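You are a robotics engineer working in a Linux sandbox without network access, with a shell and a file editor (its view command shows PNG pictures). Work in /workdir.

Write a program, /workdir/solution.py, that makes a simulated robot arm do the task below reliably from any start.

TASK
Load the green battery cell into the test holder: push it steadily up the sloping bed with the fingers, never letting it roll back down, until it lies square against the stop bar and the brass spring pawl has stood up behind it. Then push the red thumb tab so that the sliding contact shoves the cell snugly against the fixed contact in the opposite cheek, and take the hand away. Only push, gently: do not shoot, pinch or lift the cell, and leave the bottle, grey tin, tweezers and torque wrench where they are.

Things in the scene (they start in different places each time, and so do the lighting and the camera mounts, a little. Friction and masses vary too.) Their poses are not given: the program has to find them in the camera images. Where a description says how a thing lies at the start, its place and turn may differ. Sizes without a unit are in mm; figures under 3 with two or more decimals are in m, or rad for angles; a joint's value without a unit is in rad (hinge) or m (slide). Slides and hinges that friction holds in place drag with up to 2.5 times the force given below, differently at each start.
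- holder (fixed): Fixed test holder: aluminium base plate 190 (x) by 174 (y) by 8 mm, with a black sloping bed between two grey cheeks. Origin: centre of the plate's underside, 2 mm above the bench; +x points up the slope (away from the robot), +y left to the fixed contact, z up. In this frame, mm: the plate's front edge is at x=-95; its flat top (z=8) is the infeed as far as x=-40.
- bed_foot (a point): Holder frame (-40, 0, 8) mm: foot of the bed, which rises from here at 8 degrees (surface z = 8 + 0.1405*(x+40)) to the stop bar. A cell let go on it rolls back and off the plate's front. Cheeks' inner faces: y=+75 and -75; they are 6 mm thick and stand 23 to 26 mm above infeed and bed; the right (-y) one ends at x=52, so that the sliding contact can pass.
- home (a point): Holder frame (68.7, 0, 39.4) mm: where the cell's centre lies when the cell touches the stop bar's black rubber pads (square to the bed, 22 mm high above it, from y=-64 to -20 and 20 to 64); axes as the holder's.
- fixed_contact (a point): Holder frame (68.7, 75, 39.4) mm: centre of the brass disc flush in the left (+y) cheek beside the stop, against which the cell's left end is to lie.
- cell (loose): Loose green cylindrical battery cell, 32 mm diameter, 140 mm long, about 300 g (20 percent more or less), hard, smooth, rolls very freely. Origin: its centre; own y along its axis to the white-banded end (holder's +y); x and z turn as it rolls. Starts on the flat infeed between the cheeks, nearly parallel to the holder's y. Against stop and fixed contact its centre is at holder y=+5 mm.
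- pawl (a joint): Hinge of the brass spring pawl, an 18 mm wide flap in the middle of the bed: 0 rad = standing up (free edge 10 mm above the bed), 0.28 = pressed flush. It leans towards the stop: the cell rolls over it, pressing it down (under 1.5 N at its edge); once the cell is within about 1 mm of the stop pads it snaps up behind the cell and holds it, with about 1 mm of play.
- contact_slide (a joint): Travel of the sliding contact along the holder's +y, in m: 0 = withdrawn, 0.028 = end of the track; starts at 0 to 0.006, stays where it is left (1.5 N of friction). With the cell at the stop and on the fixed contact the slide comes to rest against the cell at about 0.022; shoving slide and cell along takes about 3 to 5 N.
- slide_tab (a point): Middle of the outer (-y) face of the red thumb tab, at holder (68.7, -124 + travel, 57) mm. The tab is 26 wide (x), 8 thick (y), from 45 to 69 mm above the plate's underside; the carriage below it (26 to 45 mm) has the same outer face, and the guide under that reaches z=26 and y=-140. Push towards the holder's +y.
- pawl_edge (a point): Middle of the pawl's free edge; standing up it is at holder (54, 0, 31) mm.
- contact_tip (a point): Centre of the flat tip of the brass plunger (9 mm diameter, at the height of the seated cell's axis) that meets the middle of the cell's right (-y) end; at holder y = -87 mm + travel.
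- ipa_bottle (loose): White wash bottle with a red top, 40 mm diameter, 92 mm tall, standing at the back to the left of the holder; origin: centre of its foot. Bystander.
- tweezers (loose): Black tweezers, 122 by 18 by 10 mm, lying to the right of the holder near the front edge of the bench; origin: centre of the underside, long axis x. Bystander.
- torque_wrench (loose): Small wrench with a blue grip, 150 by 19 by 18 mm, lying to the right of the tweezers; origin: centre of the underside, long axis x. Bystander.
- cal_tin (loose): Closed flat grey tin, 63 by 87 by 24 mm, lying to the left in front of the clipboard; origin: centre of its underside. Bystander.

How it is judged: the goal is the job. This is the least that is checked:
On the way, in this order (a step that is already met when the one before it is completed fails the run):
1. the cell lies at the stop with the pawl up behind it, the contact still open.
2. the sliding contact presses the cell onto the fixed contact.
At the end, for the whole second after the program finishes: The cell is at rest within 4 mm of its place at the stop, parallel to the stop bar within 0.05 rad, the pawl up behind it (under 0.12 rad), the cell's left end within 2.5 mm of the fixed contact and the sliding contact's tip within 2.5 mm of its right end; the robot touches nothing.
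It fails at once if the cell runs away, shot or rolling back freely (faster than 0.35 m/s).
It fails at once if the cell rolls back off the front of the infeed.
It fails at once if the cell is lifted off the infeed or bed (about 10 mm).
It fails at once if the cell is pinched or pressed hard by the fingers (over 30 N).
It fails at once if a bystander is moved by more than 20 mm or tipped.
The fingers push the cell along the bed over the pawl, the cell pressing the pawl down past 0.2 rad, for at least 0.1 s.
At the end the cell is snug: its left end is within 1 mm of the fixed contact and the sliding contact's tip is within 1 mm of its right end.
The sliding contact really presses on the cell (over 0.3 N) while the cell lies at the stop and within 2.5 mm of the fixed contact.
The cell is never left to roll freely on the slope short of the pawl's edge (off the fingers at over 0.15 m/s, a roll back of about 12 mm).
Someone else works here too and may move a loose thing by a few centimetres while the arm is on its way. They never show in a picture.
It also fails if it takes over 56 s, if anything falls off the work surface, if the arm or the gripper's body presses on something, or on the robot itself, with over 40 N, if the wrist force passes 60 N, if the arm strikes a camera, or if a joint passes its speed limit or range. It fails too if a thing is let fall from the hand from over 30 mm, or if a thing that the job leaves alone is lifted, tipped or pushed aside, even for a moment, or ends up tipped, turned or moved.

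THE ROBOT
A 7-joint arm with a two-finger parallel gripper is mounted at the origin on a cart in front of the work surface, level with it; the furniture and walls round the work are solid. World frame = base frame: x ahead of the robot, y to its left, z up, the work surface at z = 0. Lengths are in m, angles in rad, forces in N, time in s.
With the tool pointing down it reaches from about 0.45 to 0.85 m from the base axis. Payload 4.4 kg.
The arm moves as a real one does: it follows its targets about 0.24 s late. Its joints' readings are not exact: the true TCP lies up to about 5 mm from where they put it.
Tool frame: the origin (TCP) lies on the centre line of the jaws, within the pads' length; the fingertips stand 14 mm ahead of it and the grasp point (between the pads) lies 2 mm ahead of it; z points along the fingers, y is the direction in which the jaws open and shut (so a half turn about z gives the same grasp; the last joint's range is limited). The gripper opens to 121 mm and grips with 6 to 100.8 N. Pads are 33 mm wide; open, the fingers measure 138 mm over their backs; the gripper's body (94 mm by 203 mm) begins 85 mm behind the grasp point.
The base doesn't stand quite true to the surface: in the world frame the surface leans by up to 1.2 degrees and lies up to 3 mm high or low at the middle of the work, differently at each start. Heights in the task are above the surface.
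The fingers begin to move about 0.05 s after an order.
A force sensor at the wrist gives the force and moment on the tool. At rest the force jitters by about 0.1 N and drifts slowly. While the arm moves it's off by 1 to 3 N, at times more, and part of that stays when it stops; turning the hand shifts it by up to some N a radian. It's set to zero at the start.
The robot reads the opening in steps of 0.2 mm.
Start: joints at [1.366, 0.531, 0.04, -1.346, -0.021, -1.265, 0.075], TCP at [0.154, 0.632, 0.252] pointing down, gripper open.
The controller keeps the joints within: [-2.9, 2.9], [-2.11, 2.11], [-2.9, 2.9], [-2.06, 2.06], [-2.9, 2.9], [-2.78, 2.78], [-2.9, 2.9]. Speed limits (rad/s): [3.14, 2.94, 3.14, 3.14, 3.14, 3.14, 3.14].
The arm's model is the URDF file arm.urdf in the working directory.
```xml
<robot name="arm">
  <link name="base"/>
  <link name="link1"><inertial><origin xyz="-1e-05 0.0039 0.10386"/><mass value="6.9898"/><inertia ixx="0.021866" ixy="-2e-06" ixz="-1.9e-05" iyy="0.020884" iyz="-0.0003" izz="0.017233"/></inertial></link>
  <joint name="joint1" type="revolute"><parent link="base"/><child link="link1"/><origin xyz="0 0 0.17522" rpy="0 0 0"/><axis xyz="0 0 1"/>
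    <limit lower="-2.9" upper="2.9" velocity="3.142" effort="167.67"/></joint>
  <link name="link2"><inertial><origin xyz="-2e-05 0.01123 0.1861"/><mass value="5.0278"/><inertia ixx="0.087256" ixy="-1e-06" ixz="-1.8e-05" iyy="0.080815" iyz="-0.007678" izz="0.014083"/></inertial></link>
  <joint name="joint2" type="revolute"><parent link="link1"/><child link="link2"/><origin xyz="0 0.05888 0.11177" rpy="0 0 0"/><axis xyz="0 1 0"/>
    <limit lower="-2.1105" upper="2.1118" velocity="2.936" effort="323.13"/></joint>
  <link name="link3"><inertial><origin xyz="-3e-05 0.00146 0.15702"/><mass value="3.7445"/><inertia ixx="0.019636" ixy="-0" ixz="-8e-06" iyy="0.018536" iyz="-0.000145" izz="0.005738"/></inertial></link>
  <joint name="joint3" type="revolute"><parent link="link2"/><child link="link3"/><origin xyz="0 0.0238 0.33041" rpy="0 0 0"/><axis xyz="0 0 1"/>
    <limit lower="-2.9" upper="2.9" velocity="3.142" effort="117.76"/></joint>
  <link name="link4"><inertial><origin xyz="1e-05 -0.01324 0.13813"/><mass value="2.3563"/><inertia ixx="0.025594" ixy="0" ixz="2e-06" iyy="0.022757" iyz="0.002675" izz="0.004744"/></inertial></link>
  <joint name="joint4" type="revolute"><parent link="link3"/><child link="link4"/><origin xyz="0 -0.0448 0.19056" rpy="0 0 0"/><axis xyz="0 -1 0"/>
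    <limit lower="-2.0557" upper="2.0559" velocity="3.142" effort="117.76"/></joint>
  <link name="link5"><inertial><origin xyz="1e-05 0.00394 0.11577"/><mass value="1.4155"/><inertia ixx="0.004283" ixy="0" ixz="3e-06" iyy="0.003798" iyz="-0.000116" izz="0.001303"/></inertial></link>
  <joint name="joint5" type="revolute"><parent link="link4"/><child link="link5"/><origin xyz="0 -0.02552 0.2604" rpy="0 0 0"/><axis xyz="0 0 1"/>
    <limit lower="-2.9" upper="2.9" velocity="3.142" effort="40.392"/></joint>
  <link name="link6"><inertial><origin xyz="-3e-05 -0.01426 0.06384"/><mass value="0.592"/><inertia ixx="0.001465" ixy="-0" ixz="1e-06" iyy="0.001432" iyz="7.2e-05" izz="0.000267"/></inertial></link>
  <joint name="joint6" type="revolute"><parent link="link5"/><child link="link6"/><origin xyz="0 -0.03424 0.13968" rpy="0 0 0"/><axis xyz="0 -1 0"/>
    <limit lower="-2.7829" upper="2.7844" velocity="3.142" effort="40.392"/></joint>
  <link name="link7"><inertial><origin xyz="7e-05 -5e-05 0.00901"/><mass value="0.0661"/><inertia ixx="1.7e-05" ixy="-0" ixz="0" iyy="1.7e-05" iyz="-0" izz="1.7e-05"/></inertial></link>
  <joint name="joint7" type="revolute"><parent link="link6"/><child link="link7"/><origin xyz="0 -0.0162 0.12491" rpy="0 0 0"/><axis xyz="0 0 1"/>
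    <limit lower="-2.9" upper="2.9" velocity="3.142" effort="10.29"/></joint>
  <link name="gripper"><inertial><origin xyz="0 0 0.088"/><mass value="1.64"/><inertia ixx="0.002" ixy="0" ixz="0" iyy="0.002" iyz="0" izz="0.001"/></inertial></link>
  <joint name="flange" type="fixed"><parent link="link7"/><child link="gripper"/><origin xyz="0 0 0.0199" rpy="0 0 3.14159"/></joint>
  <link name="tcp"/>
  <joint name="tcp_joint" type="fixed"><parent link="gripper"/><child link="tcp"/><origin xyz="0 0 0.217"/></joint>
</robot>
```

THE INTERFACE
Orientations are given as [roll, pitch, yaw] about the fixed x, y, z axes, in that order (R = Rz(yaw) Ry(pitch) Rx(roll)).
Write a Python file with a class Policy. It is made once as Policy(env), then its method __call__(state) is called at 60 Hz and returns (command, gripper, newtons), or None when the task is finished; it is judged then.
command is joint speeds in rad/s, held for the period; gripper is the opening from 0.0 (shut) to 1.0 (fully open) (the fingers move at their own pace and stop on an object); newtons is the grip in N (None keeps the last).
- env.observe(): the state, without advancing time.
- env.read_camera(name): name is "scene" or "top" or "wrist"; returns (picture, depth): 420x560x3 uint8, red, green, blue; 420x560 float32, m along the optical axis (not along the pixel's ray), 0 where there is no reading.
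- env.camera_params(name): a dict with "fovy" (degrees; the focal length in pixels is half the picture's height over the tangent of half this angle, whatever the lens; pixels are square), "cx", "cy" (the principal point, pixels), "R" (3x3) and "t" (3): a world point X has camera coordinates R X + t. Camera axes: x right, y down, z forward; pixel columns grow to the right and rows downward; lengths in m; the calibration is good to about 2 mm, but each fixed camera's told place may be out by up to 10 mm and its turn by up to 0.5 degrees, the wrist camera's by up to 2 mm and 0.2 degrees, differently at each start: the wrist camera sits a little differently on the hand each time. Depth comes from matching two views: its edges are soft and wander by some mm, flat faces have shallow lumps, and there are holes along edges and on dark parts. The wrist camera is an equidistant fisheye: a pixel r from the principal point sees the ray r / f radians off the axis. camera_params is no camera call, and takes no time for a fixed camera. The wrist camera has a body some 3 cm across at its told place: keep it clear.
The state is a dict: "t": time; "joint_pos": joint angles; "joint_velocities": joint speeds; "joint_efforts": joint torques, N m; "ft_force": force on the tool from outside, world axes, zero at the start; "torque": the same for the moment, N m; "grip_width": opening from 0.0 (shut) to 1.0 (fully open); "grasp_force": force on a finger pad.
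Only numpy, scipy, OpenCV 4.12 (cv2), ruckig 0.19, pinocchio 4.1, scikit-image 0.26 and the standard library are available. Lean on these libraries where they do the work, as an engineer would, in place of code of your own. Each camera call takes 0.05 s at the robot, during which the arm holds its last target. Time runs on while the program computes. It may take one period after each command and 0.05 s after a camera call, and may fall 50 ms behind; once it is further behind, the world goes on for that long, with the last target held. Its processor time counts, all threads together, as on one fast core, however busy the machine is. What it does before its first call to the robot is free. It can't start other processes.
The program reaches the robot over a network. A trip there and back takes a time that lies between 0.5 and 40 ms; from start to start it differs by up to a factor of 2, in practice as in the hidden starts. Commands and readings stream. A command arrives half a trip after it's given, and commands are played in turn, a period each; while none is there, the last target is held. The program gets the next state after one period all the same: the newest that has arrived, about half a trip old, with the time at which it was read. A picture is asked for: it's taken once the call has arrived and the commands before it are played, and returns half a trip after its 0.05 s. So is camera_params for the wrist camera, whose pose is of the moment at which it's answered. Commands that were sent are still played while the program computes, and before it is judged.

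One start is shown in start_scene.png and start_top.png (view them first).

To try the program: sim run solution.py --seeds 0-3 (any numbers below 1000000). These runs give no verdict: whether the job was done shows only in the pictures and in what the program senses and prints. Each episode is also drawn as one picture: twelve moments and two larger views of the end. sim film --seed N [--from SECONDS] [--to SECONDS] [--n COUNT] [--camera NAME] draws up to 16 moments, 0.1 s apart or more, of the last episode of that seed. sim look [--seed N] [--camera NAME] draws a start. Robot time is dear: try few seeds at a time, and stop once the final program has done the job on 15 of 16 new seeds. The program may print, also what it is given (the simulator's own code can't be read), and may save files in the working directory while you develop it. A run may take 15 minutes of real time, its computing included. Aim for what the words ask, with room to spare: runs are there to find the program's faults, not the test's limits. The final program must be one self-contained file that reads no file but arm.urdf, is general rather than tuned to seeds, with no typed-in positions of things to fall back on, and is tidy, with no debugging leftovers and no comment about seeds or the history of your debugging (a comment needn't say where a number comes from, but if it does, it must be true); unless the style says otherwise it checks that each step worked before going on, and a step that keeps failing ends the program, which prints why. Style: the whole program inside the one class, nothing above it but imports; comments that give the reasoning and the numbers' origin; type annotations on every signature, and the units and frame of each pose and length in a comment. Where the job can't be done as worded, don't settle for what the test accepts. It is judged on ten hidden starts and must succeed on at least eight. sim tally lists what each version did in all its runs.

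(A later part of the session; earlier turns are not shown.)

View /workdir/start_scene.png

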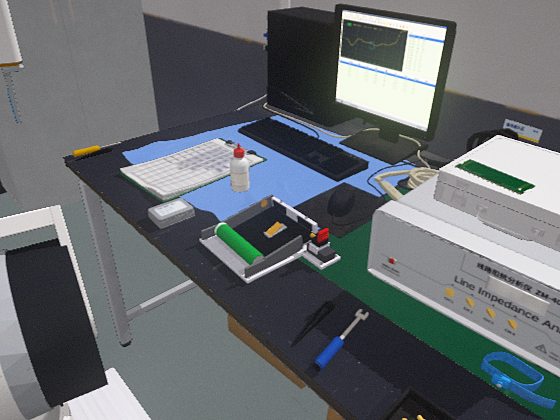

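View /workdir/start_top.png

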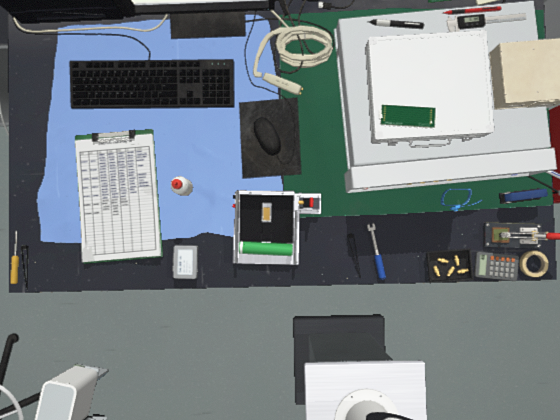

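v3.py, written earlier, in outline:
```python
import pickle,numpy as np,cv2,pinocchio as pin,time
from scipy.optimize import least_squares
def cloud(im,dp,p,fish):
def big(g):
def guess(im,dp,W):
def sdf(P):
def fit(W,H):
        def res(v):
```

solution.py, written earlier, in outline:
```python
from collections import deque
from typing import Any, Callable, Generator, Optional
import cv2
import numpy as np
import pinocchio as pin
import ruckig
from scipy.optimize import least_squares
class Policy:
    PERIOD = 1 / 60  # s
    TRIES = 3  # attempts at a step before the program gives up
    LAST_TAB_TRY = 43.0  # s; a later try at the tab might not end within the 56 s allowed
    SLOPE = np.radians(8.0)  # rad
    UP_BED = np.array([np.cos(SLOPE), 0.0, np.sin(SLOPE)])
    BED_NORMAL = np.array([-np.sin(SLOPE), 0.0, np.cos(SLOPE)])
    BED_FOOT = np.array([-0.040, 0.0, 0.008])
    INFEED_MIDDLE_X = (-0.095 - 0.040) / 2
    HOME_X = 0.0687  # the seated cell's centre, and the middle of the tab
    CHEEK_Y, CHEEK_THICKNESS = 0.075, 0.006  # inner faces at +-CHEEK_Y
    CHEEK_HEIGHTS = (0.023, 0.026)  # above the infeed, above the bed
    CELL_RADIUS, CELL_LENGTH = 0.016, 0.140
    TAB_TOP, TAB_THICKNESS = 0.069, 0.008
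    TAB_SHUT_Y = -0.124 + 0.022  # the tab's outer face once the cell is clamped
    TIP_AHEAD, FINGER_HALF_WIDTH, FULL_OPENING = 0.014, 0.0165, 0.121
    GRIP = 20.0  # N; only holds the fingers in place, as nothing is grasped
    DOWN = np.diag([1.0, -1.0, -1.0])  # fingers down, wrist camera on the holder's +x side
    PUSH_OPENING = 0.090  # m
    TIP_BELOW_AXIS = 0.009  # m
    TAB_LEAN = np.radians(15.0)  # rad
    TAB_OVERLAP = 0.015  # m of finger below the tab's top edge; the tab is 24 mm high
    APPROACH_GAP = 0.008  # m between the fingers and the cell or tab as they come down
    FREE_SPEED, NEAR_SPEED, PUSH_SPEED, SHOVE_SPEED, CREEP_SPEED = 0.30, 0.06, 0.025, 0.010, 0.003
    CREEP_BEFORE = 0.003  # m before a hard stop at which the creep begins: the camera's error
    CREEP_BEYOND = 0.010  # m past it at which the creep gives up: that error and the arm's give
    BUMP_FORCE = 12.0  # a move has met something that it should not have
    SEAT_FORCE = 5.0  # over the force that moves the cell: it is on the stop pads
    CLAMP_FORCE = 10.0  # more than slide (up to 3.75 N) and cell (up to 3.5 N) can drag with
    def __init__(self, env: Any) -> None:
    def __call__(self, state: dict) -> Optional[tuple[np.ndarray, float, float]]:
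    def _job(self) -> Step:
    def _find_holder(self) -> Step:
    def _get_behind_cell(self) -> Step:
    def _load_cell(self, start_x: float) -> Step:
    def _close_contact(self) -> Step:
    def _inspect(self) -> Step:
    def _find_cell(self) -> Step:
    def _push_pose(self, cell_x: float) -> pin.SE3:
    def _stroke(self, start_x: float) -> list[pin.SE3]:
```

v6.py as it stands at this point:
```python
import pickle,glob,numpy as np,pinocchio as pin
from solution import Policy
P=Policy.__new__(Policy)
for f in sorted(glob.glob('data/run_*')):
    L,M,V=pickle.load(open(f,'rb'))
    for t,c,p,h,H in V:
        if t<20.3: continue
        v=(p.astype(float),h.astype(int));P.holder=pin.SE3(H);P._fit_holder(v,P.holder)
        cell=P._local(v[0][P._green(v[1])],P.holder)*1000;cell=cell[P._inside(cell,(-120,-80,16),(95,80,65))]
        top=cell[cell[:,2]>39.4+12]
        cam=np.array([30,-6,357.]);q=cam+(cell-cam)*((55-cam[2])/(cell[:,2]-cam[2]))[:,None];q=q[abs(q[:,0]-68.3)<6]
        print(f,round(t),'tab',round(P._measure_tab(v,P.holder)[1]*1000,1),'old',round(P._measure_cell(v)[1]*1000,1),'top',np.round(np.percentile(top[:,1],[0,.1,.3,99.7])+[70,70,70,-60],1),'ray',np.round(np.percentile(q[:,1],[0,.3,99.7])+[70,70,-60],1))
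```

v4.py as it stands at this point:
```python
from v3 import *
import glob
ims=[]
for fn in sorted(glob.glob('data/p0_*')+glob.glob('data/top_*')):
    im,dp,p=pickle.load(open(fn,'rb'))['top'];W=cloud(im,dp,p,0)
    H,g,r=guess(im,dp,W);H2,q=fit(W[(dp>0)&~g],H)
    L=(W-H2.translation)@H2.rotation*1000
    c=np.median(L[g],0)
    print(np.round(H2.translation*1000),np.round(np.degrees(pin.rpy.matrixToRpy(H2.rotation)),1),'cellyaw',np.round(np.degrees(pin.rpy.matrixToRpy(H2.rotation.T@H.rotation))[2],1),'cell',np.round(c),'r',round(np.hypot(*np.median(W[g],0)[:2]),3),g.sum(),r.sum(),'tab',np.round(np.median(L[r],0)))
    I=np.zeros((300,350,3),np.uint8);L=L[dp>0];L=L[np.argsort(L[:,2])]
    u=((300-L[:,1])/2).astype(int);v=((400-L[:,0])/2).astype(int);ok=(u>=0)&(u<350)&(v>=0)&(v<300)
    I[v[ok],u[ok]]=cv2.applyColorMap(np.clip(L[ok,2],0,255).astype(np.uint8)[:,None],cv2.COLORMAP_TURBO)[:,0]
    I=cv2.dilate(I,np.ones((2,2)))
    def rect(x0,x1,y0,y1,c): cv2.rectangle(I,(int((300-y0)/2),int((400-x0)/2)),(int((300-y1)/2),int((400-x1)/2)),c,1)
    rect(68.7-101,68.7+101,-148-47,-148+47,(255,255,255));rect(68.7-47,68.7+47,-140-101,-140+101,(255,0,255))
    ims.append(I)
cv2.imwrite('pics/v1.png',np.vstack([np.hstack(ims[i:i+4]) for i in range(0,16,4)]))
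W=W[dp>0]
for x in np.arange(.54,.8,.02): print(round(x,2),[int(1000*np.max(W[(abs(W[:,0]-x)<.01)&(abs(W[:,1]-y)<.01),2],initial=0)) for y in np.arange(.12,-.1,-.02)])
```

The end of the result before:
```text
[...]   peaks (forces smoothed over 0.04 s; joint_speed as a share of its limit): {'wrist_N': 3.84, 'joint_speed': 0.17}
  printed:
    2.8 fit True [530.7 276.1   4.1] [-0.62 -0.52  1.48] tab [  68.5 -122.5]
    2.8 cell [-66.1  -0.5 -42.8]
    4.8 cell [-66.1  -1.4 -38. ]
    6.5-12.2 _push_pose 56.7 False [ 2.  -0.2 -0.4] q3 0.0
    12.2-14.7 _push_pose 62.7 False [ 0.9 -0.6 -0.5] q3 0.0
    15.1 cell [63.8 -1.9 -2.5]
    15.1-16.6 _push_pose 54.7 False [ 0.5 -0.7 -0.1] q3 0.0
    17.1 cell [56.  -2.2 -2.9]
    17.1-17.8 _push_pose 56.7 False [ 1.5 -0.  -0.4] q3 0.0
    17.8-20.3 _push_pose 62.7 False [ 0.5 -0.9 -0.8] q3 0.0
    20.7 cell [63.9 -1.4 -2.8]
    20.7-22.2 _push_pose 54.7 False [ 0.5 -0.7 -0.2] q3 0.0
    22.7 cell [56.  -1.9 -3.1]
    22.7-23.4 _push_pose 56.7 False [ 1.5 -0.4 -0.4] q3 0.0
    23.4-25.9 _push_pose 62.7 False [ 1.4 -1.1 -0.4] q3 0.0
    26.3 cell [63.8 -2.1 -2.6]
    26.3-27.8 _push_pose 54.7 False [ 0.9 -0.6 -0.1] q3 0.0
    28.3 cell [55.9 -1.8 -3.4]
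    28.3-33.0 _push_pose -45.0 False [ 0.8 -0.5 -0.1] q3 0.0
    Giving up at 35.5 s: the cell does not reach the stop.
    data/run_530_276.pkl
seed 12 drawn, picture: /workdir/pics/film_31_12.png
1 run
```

```bash
cd /workdir; cat > v8.py <<'E'
from v3 import *
m=pin.buildModelFromUrdf('arm.urdf');da=m.createData();F=m.getFrameId('tcp')
for k in (0,1):
  S,_=pickle.load(open(f'data/p1_{k}.pkl','rb'))
  for i in (2,3):
    pin.framesForwardKinematics(m,da,S[i]['s']['joint_pos']);T=da.oMf[F]
    im,dp,p=S[i]['scene'];W=(cloud(im,dp,p,0)[dp>0]-T.translation)@T.rotation*1000
    s=(W[:,0]<-58)&(W[:,0]>-140)&(abs(W[:,1])<60)&(W[:,2]<-30)&(W[:,2]>-200);B=W[s]
    b=(abs(W[:,0])<60)&(abs(W[:,1])<110)&(W[:,2]<-110)&(W[:,2]>-170)
    y=B@[np.cos(.262),0,-np.sin(.262)];z=B@[-np.sin(.262),0,-np.cos(.262)]
    print(s.sum(),np.round(np.percentile(B,[2,98],axis=0).T).tolist(),'body',np.round(np.percentile(W[b],[2,98],axis=0).T).tolist(),'leaned: min y',round(y.min()-148),'min z',np.round(np.percentile(z,[0,3])+73))
E
python3 v8.py; sim film --seed 12 --from 31.5 --to 37 --n 6 --camera scene
```

View /workdir/pics/film_31_12.png

```text
50 [[-64.0, -58.0], [-6.0, 16.0], [-114.0, -101.0]] body [[-50.0, 14.0], [-75.0, 103.0], [-169.0, -112.0]] leaned: min y -182 min z [185. 186.]
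33 [[-62.0, -58.0], [-8.0, 16.0], [-115.0, -105.0]] body [[-52.0, 17.0], [-74.0, 103.0], [-169.0, -112.0]] leaned: min y -179 min z [190. 190.]
6 [[-60.0, -58.0], [-4.0, 10.0], [-103.0, -99.0]] body [[-31.0, 10.0], [-85.0, 100.0], [-169.0, -111.0]] leaned: min y -180 min z [184. 184.]
7 [[-59.0, -58.0], [-3.0, 10.0], [-104.0, -100.0]] body [[-31.0, 11.0], [-84.0, 100.0], [-169.0, -111.0]] leaned: min y -179 min z [185. 185.]
picture: /workdir/pics/part_2_12.png
```

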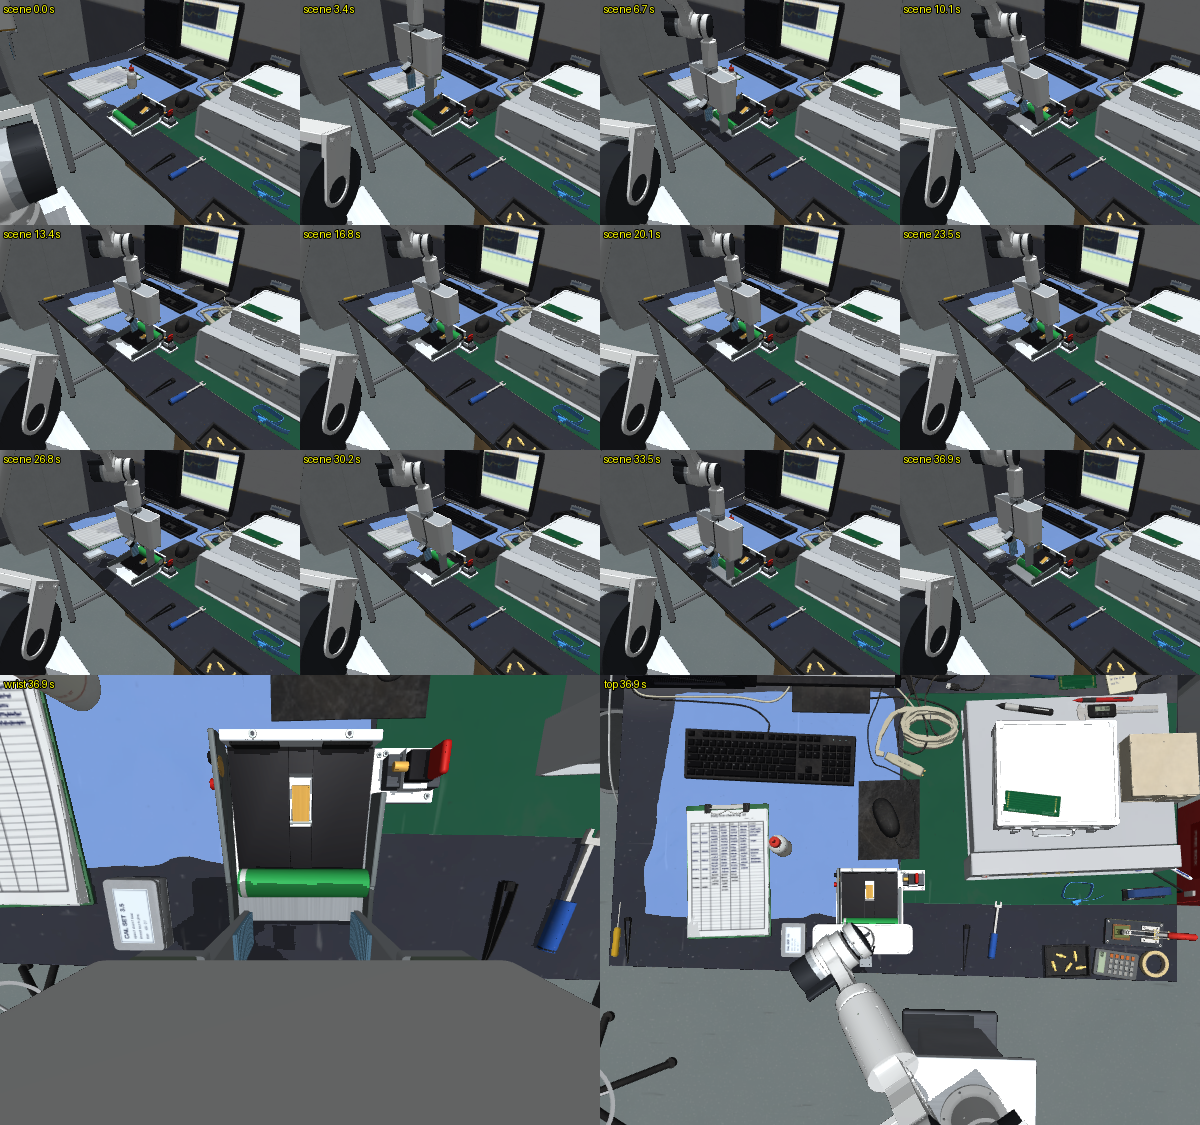

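```bash
cd /workdir; cat > v9.py <<'E'
import pickle,glob,numpy as np,pinocchio as pin
from solution import Policy
P=Policy.__new__(Policy)
for f in sorted(glob.glob('data/run_*')+glob.glob('old/run_*')):
    L,M,V=pickle.load(open(f,'rb'));H=pin.SE3(V[2][4]);out=[]
    for t,c,p,h,_ in (V[0],V[1],V[-1]):
        l=P._local(p.astype(float),H);h=h.astype(int)
        g=P._inside(l,(-.1,-.05,.03),(.08,.05,.065))&(abs(h[:,0]-65)<25)&(h[:,1]>60)
        r=P._inside(l,(.05,-.135,.058),(.09,-.085,.09))&(np.minimum(h[:,0],180-h[:,0])<20)&(h[:,1]>60)
        hr=(h[r,0]+90)%180-90
        out.append(f"{c} G h{np.percentile(h[g,0],[5,95]).astype(int)} s{int(np.percentile(h[g,1],10))} v{int(np.percentile(h[g,2],5))} R n{r.sum()} h{np.percentile(hr,[5,95]).astype(int)} s{int(np.percentile(h[r,1],20))}" if r.sum() else 'none')
    print(' | '.join(out))
for f in sorted(glob.glob('data/p0_*')+glob.glob('data/top_*')):
    im,dp,p=pickle.load(open(f,'rb'))['top']
    class E:
        def read_camera(s,n): return im,dp
        def camera_params(s,n): return p
    P.env=E();g=P._guess_holder(P._look('top'));print(None if g is None else np.round(g.translation[:2]*1000),end=' ')
E
python3 v9.py; awk 'length>100' solution.py; sed -n 10,225p solution.py
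```

```text
top G h[67 68] s144 v131 R n14 h[1 1] s193 | wrist G h[67 69] s173 v126 R n288 h[0 1] s213 | wrist G h[67 68] s173 v81 R n337 h[0 1] s212
top G h[67 68] s134 v138 R n13 h[0 1] s184 | wrist G h[67 68] s174 v130 R n317 h[0 1] s210 | wrist G h[67 69] s170 v98 R n336 h[0 1] s217
top G h[66 68] s130 v117 R n12 h[0 0] s182 | wrist G h[66 67] s174 v95 R n290 h[0 1] s214 | wrist G h[66 67] s174 v89 R n325 h[0 1] s213
top G h[65 66] s141 v140 R n20 h[1 1] s190 | wrist G h[65 67] s180 v75 R n322 h[0 2] s212 | wrist G h[66 67] s175 v86 R n328 h[0 1] s222
top G h[67 68] s142 v125 R n27 h[0 1] s191 | wrist G h[66 68] s177 v81 R n309 h[0 2] s209 | wrist G h[67 70] s167 v98 R n306 h[0 1] s215
top G h[66 67] s139 v131 R n17 h[0 1] s189 | wrist G h[66 67] s155 v141 R n341 h[-1  1] s189 | wrist G h[65 70] s142 v121 R n317 h[-2  0] s146
top G h[67 68] s139 v122 R n19 h[-1  1] s192 | wrist G h[67 68] s174 v93 R n309 h[0 1] s207 | wrist G h[67 69] s176 v118 R n802 h[0 2] s208
top G h[65 66] s145 v117 R n19 h[0 1] s173 | wrist G h[63 66] s144 v110 R n315 h[0 2] s169 | wrist G h[66 73] s145 v105 R n339 h[0 1] s175
top G h[66 67] s142 v133 R n5 h[0 1] s190 | wrist G h[66 67] s172 v90 R n304 h[0 1] s194 | wrist G h[66 69] s162 v128 R n344 h[0 1] s190
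top G h[66 67] s138 v120 R n29 h[-2  1] s142 | wrist G h[66 67] s171 v117 R n304 h[0 1] s197 | wrist G h[66 69] s167 v112 R n355 h[0 1] s211
top G h[65 67] s138 v112 R n18 h[0 1] s180 | wrist G h[66 67] s166 v77 R n325 h[0 1] s212 | wrist G h[66 67] s166 v89 R n327 h[0 1] s206
top G h[66 67] s137 v137 R n10 h[0 1] s192 | wrist G h[66 68] s173 v94 R n303 h[0 2] s204 | wrist G h[67 68] s170 v114 R n353 h[0 2] s191
[515. 241.] [494. 269.] [555. 288.] [507. 229.] [491. 261.] [514. 315.] [533. 285.] [479. 258.] [501. 313.] [507. 317.] [551. 243.] [495. 290.] [492. 329.] [530. 313.] [551. 246.] [549. 260.]         """The holder frame in the world, to about 10 mm, from the cell on the infeed and the tab."""

class Policy:
    """Pushes the cell up the bed behind the pawl, then closes the sliding contact on it.

    The top camera finds the holder roughly and the wrist camera measures it closely. The wrist
    camera's pose rests on the same joint readings as the TCP's, so their error mostly cancels.
    Both pushes end on force, and both are then checked in a picture.

    Units are m, rad, N and s throughout. Frames: "world" is the robot's base, "holder" and
    "tool" are as in the task. A hand pose is the tool frame given in the holder frame.
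    """

    # A step is a generator: it yields one joint target (rad) a period and may return a result.
    Step = Generator[np.ndarray, None, Any]
    # A view holds the valid pixels of one picture: points (N x 3, m, world), colours (N x 3, HSV).
    View = tuple[np.ndarray, np.ndarray]

    PERIOD = 1 / 60  # s
    TRIES = 3  # attempts at a step before the program gives up
    LAST_TAB_TRY = 43.0  # s; a later try at the tab might not end within the 56 s allowed

    # The holder and the cell, from the task's description (m, holder frame).
    SLOPE = np.radians(8.0)  # rad
    UP_BED = np.array([np.cos(SLOPE), 0.0, np.sin(SLOPE)])
    BED_NORMAL = np.array([-np.sin(SLOPE), 0.0, np.cos(SLOPE)])
    BED_FOOT = np.array([-0.040, 0.0, 0.008])
    INFEED_MIDDLE_X = (-0.095 - 0.040) / 2
    HOME_X = 0.0687  # the seated cell's centre, and the middle of the tab
    CHEEK_Y, CHEEK_THICKNESS = 0.075, 0.006  # inner faces at +-CHEEK_Y
    CHEEK_HEIGHTS = (0.023, 0.026)  # above the infeed, above the bed
    CELL_RADIUS, CELL_LENGTH = 0.016, 0.140
    TAB_TOP, TAB_THICKNESS = 0.069, 0.008
    TAB_SHUT_Y = -0.124 + 0.022  # the tab's outer face once the cell is clamped

    # The gripper, from the task's description (m, tool frame).
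    TIP_AHEAD, FINGER_HALF_WIDTH, FULL_OPENING = 0.014, 0.0165, 0.121
    GRIP = 20.0  # N; only holds the fingers in place, as nothing is grasped
    DOWN = np.diag([1.0, -1.0, -1.0])  # fingers down, wrist camera on the holder's +x side

    # Fingers 90 mm apart straddle the pawl, have leverage to square the cell, bear on it
    # opposite the stop pads (|y| 20 to 64 mm) and pass the cheeks with about 20 mm to spare.
    PUSH_OPENING = 0.090  # m
    # Tips 9 mm below the cell's axis clear the floor by 7 mm and meet the cell with a flat side.
    TIP_BELOW_AXIS = 0.009  # m
    # The instrument beside the holder is higher than the gripper's body would be at the tab.
    # Leaning the hand this far over the holder keeps the body almost within the fingers' reach.
    TAB_LEAN = np.radians(15.0)  # rad
    TAB_OVERLAP = 0.015  # m of finger below the tab's top edge; the tab is 24 mm high
    APPROACH_GAP = 0.008  # m between the fingers and the cell or tab as they come down

    # Speeds (m/s). The arm follows 0.24 s late and was measured to give 1 mm for 3 to 5 N,
    # so the force rises by only some 2 N more after a creep is ended.
    FREE_SPEED, NEAR_SPEED, PUSH_SPEED, SHOVE_SPEED, CREEP_SPEED = 0.30, 0.06, 0.025, 0.010, 0.003
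    CREEP_BEFORE = 0.003  # m before a hard stop at which the creep begins: the camera's error
    CREEP_BEYOND = 0.010  # m past it at which the creep gives up: that error and the arm's give

    # Rises in wrist force (N): clear of the sensor's 3 N error, well under the 30 N allowed.
    BUMP_FORCE = 12.0  # a move has met something that it should not have
    SEAT_FORCE = 5.0  # over the force that moves the cell: it is on the stop pads
    CLAMP_FORCE = 10.0  # more than slide (up to 3.75 N) and cell (up to 3.5 N) can drag with

    def __init__(self, env: Any) -> None:
        self.env = env
        self.model = pin.buildModelFromUrdf("arm.urdf")
        self.data = self.model.createData()
        self.tcp = self.model.getFrameId("tcp")
        self.state = env.observe()
        self.target = np.array(self.state["joint_pos"])  # rad, the sum of all commands so far
        self.forces = deque([np.array(self.state["ft_force"])], maxlen=3)  # N, world
        self.opening = self.FULL_OPENING  # m
        self.holder = pin.SE3.Identity()  # holder frame in the world, once it has been seen
        self.job = self._job()

    def __call__(self, state: dict) -> Optional[tuple[np.ndarray, float, float]]:
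        self.state = state
        self.forces.append(np.array(state["ft_force"]))
        try:
            target = next(self.job)
        except StopIteration:
            return None
        except RuntimeError as reason:
            print(f"Giving up at {state['t']:.1f} s: {reason}")
            return None
        speeds = (target - self.target) / self.PERIOD  # rad/s
        self.target = target
        return speeds, self.opening / self.FULL_OPENING, self.GRIP

    # ------------------------------------------------------------------ the job

    def _job(self) -> Step:
        yield from self._find_holder()
        start_x = yield from self._get_behind_cell()
        yield from self._load_cell(start_x)
        yield from self._close_contact()
        print(f"Done at {self.state['t']:.1f} s: the cell is latched and the contact is shut.")

    def _find_holder(self) -> Step:
        """Sets the holder's pose, first from the top camera and then from close by."""
        for _ in range(self.TRIES):
            rough = self._guess_holder(self._look("top"))
            if rough is None:
                yield from self._wait(0.3)
                continue
            self.holder = rough
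            # From this hand pose the whole holder is in view, ahead of the open fingers.
            lookout = pin.SE3(self.DOWN, np.array([-0.080, -0.010, 0.160]))
            # With the elbow already as for the push, the joints' errors are much the same in both.
            swing = self._pick_swing([lookout, *self._stroke(self.INFEED_MIDDLE_X)])
            yield from self._move(lookout, self.FREE_SPEED, swing)
            yield from self._wait(0.6)
            view = self._look("wrist")
            guess = self._guess_holder(view)
            if guess is not None and self._fit_holder(view, guess):
                return
        raise RuntimeError("the cameras do not show the holder with the cell on its infeed.")

    def _get_behind_cell(self) -> Step:
        """Lowers the fingers behind the cell; returns the x (m, holder) to start pushing from."""
        self.opening = self.PUSH_OPENING
        cell_x, _, _ = yield from self._find_cell()
        for _ in range(self.TRIES):
            if cell_x > self.BED_FOOT[0] + self.CELL_RADIUS:
                raise RuntimeError("the cell is not on the infeed.")
            start_x = cell_x - self.APPROACH_GAP
            behind = self._push_pose(start_x)
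            above = self._raised(behind, 0.040)  # tips 15 mm higher than the cell's top
            swing = self._pick_swing(self._stroke(start_x))
            yield from self._move(above, self.FREE_SPEED / 2, swing)
            yield from self._wait(0.5)
            # Someone may have moved the cell meanwhile, and a finger landing on it would shoot it.
            planned_x = cell_x
            cell_x, _, _ = yield from self._find_cell()
            if abs(cell_x - planned_x) < self.APPROACH_GAP / 2:
                yield from self._move(behind, self.NEAR_SPEED)
                yield from self._wait(0.4)
                return start_x
        raise RuntimeError("the cell does not stay in one place.")

    def _load_cell(self, start_x: float) -> Step:
        """Pushes the cell from start_x (m, holder) to the stop and sees that the pawl holds it."""
        near_x = self.HOME_X - self.CREEP_BEFORE  # m, holder
        x = start_x  # m, holder: the cell's centre if it lies against the fingers
        for attempt in range(self.TRIES):
            x, blocked = yield from self._follow(self._push_pose, x, near_x, self.PUSH_SPEED)
            if blocked:
                fault = f"the cell jams {1000 * (self.HOME_X - x):.0f} mm short of the stop"
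                x, _ = yield from self._follow(self._push_pose, x, x - 0.004, self.SHOVE_SPEED,
                                               axis=self.UP_BED)
                yield from self._wait(0.4)
                continue
            x, seated = yield from self._follow(
                self._push_pose, x, self.HOME_X + self.CREEP_BEYOND, self.CREEP_SPEED,
                self.SEAT_FORCE + 2.0 * attempt, self.UP_BED)
            yield from self._wait(0.4)
            seated_x, _, _ = yield from self._find_cell()
            # Give way by only 8 mm, slowly: if the pawl is not up, the fingers still bear the cell.
            x, _ = yield from self._follow(self._push_pose, x, x - 0.008, self.SHOVE_SPEED,
                                           axis=self.UP_BED)
            yield from self._wait(0.5)
            cell_x, _, skew = yield from self._find_cell()
            # The pawl has 1 mm of play; the rest of each margin is for the camera.
            if not seated or abs(seated_x - self.HOME_X) > 0.004:
                fault = "the cell does not reach the stop"
            elif seated_x - cell_x > 0.003 or not self._pawl_is_up(self._look("wrist")):
                fault = "the pawl does not stand up behind the cell"
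            elif abs(skew) > 0.035:
                fault = "the cell does not lie square"
            else:
                clear = self._raised(self._push_pose(x - 0.004), 0.070)  # tips above the tab
                yield from self._move(clear, 2 * self.NEAR_SPEED)
                return
        # Let go on the slope, the cell would run off the holder, so see it down to the flat first.
        yield from self._follow(self._push_pose, x, self.BED_FOOT[0] - 0.005, self.PUSH_SPEED)
        yield from self._wait(1.0)
        yield from self._move(self._raised(self._hand(self.target), 0.060), self.NEAR_SPEED)
        raise RuntimeError(f"{fault}.")

    def _close_contact(self) -> Step:
        """Pushes the tab with the shut fingers until the cell is clamped, and withdraws."""
        self.opening = 0.0
        near_y = self.TAB_SHUT_Y - self.CREEP_BEFORE  # m, holder
        inward = np.array([0.0, 1.0, 0.0])  # holder
        tab_y, _ = yield from self._inspect()
        for attempt in range(self.TRIES):
            start_y = min(tab_y - self.APPROACH_GAP, near_y)
            beside = self._tab_pose(start_y)
            above = self._raised(beside, 0.035)  # tips 20 mm higher than the tab
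            yield from self._move(above, self.FREE_SPEED / 2)
            yield from self._move(beside, self.NEAR_SPEED)
            yield from self._wait(0.5)
            unloaded = self._force()
            y, clamped = yield from self._follow(self._tab_pose, start_y, near_y, self.SHOVE_SPEED)
            if not clamped:
                y, clamped = yield from self._follow(
                    self._tab_pose, y, self.TAB_SHUT_Y + self.CREEP_BEYOND, self.CREEP_SPEED,
                    self.CLAMP_FORCE + 2.0 * attempt, inward, unloaded)
            yield from self._wait(0.4)
            # Unload and get clear of the tab before rising, so as not to drag on it.
            y, _ = yield from self._follow(self._tab_pose, y, y - 0.010, self.PUSH_SPEED,
                                           axis=inward)
            yield from self._wait(0.2)
            yield from self._move(self._raised(self._tab_pose(y), 0.035), 2 * self.NEAR_SPEED)
            tab_y, cell_y = yield from self._inspect()
            # Only the hard stop shows that no play is left; the picture, good to about 1 mm,
            # shows that what stopped the tab was the cell lying on the fixed contact, and not
            # the end of its track 6 mm further on.
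            gap = self.CHEEK_Y - self.CELL_LENGTH / 2 - cell_y  # m
            if clamped and gap < 0.0015 and -0.0015 < tab_y - self.TAB_SHUT_Y < 0.003:
                return
            if self.state["t"] > self.LAST_TAB_TRY:
                break
        raise RuntimeError(
            f"the contact does not shut: the tab is {1000 * (self.TAB_SHUT_Y - tab_y):.1f} mm short"
            f" and the cell {1000 * gap:.1f} mm from the fixed contact.")

    def _inspect(self) -> Step:
```

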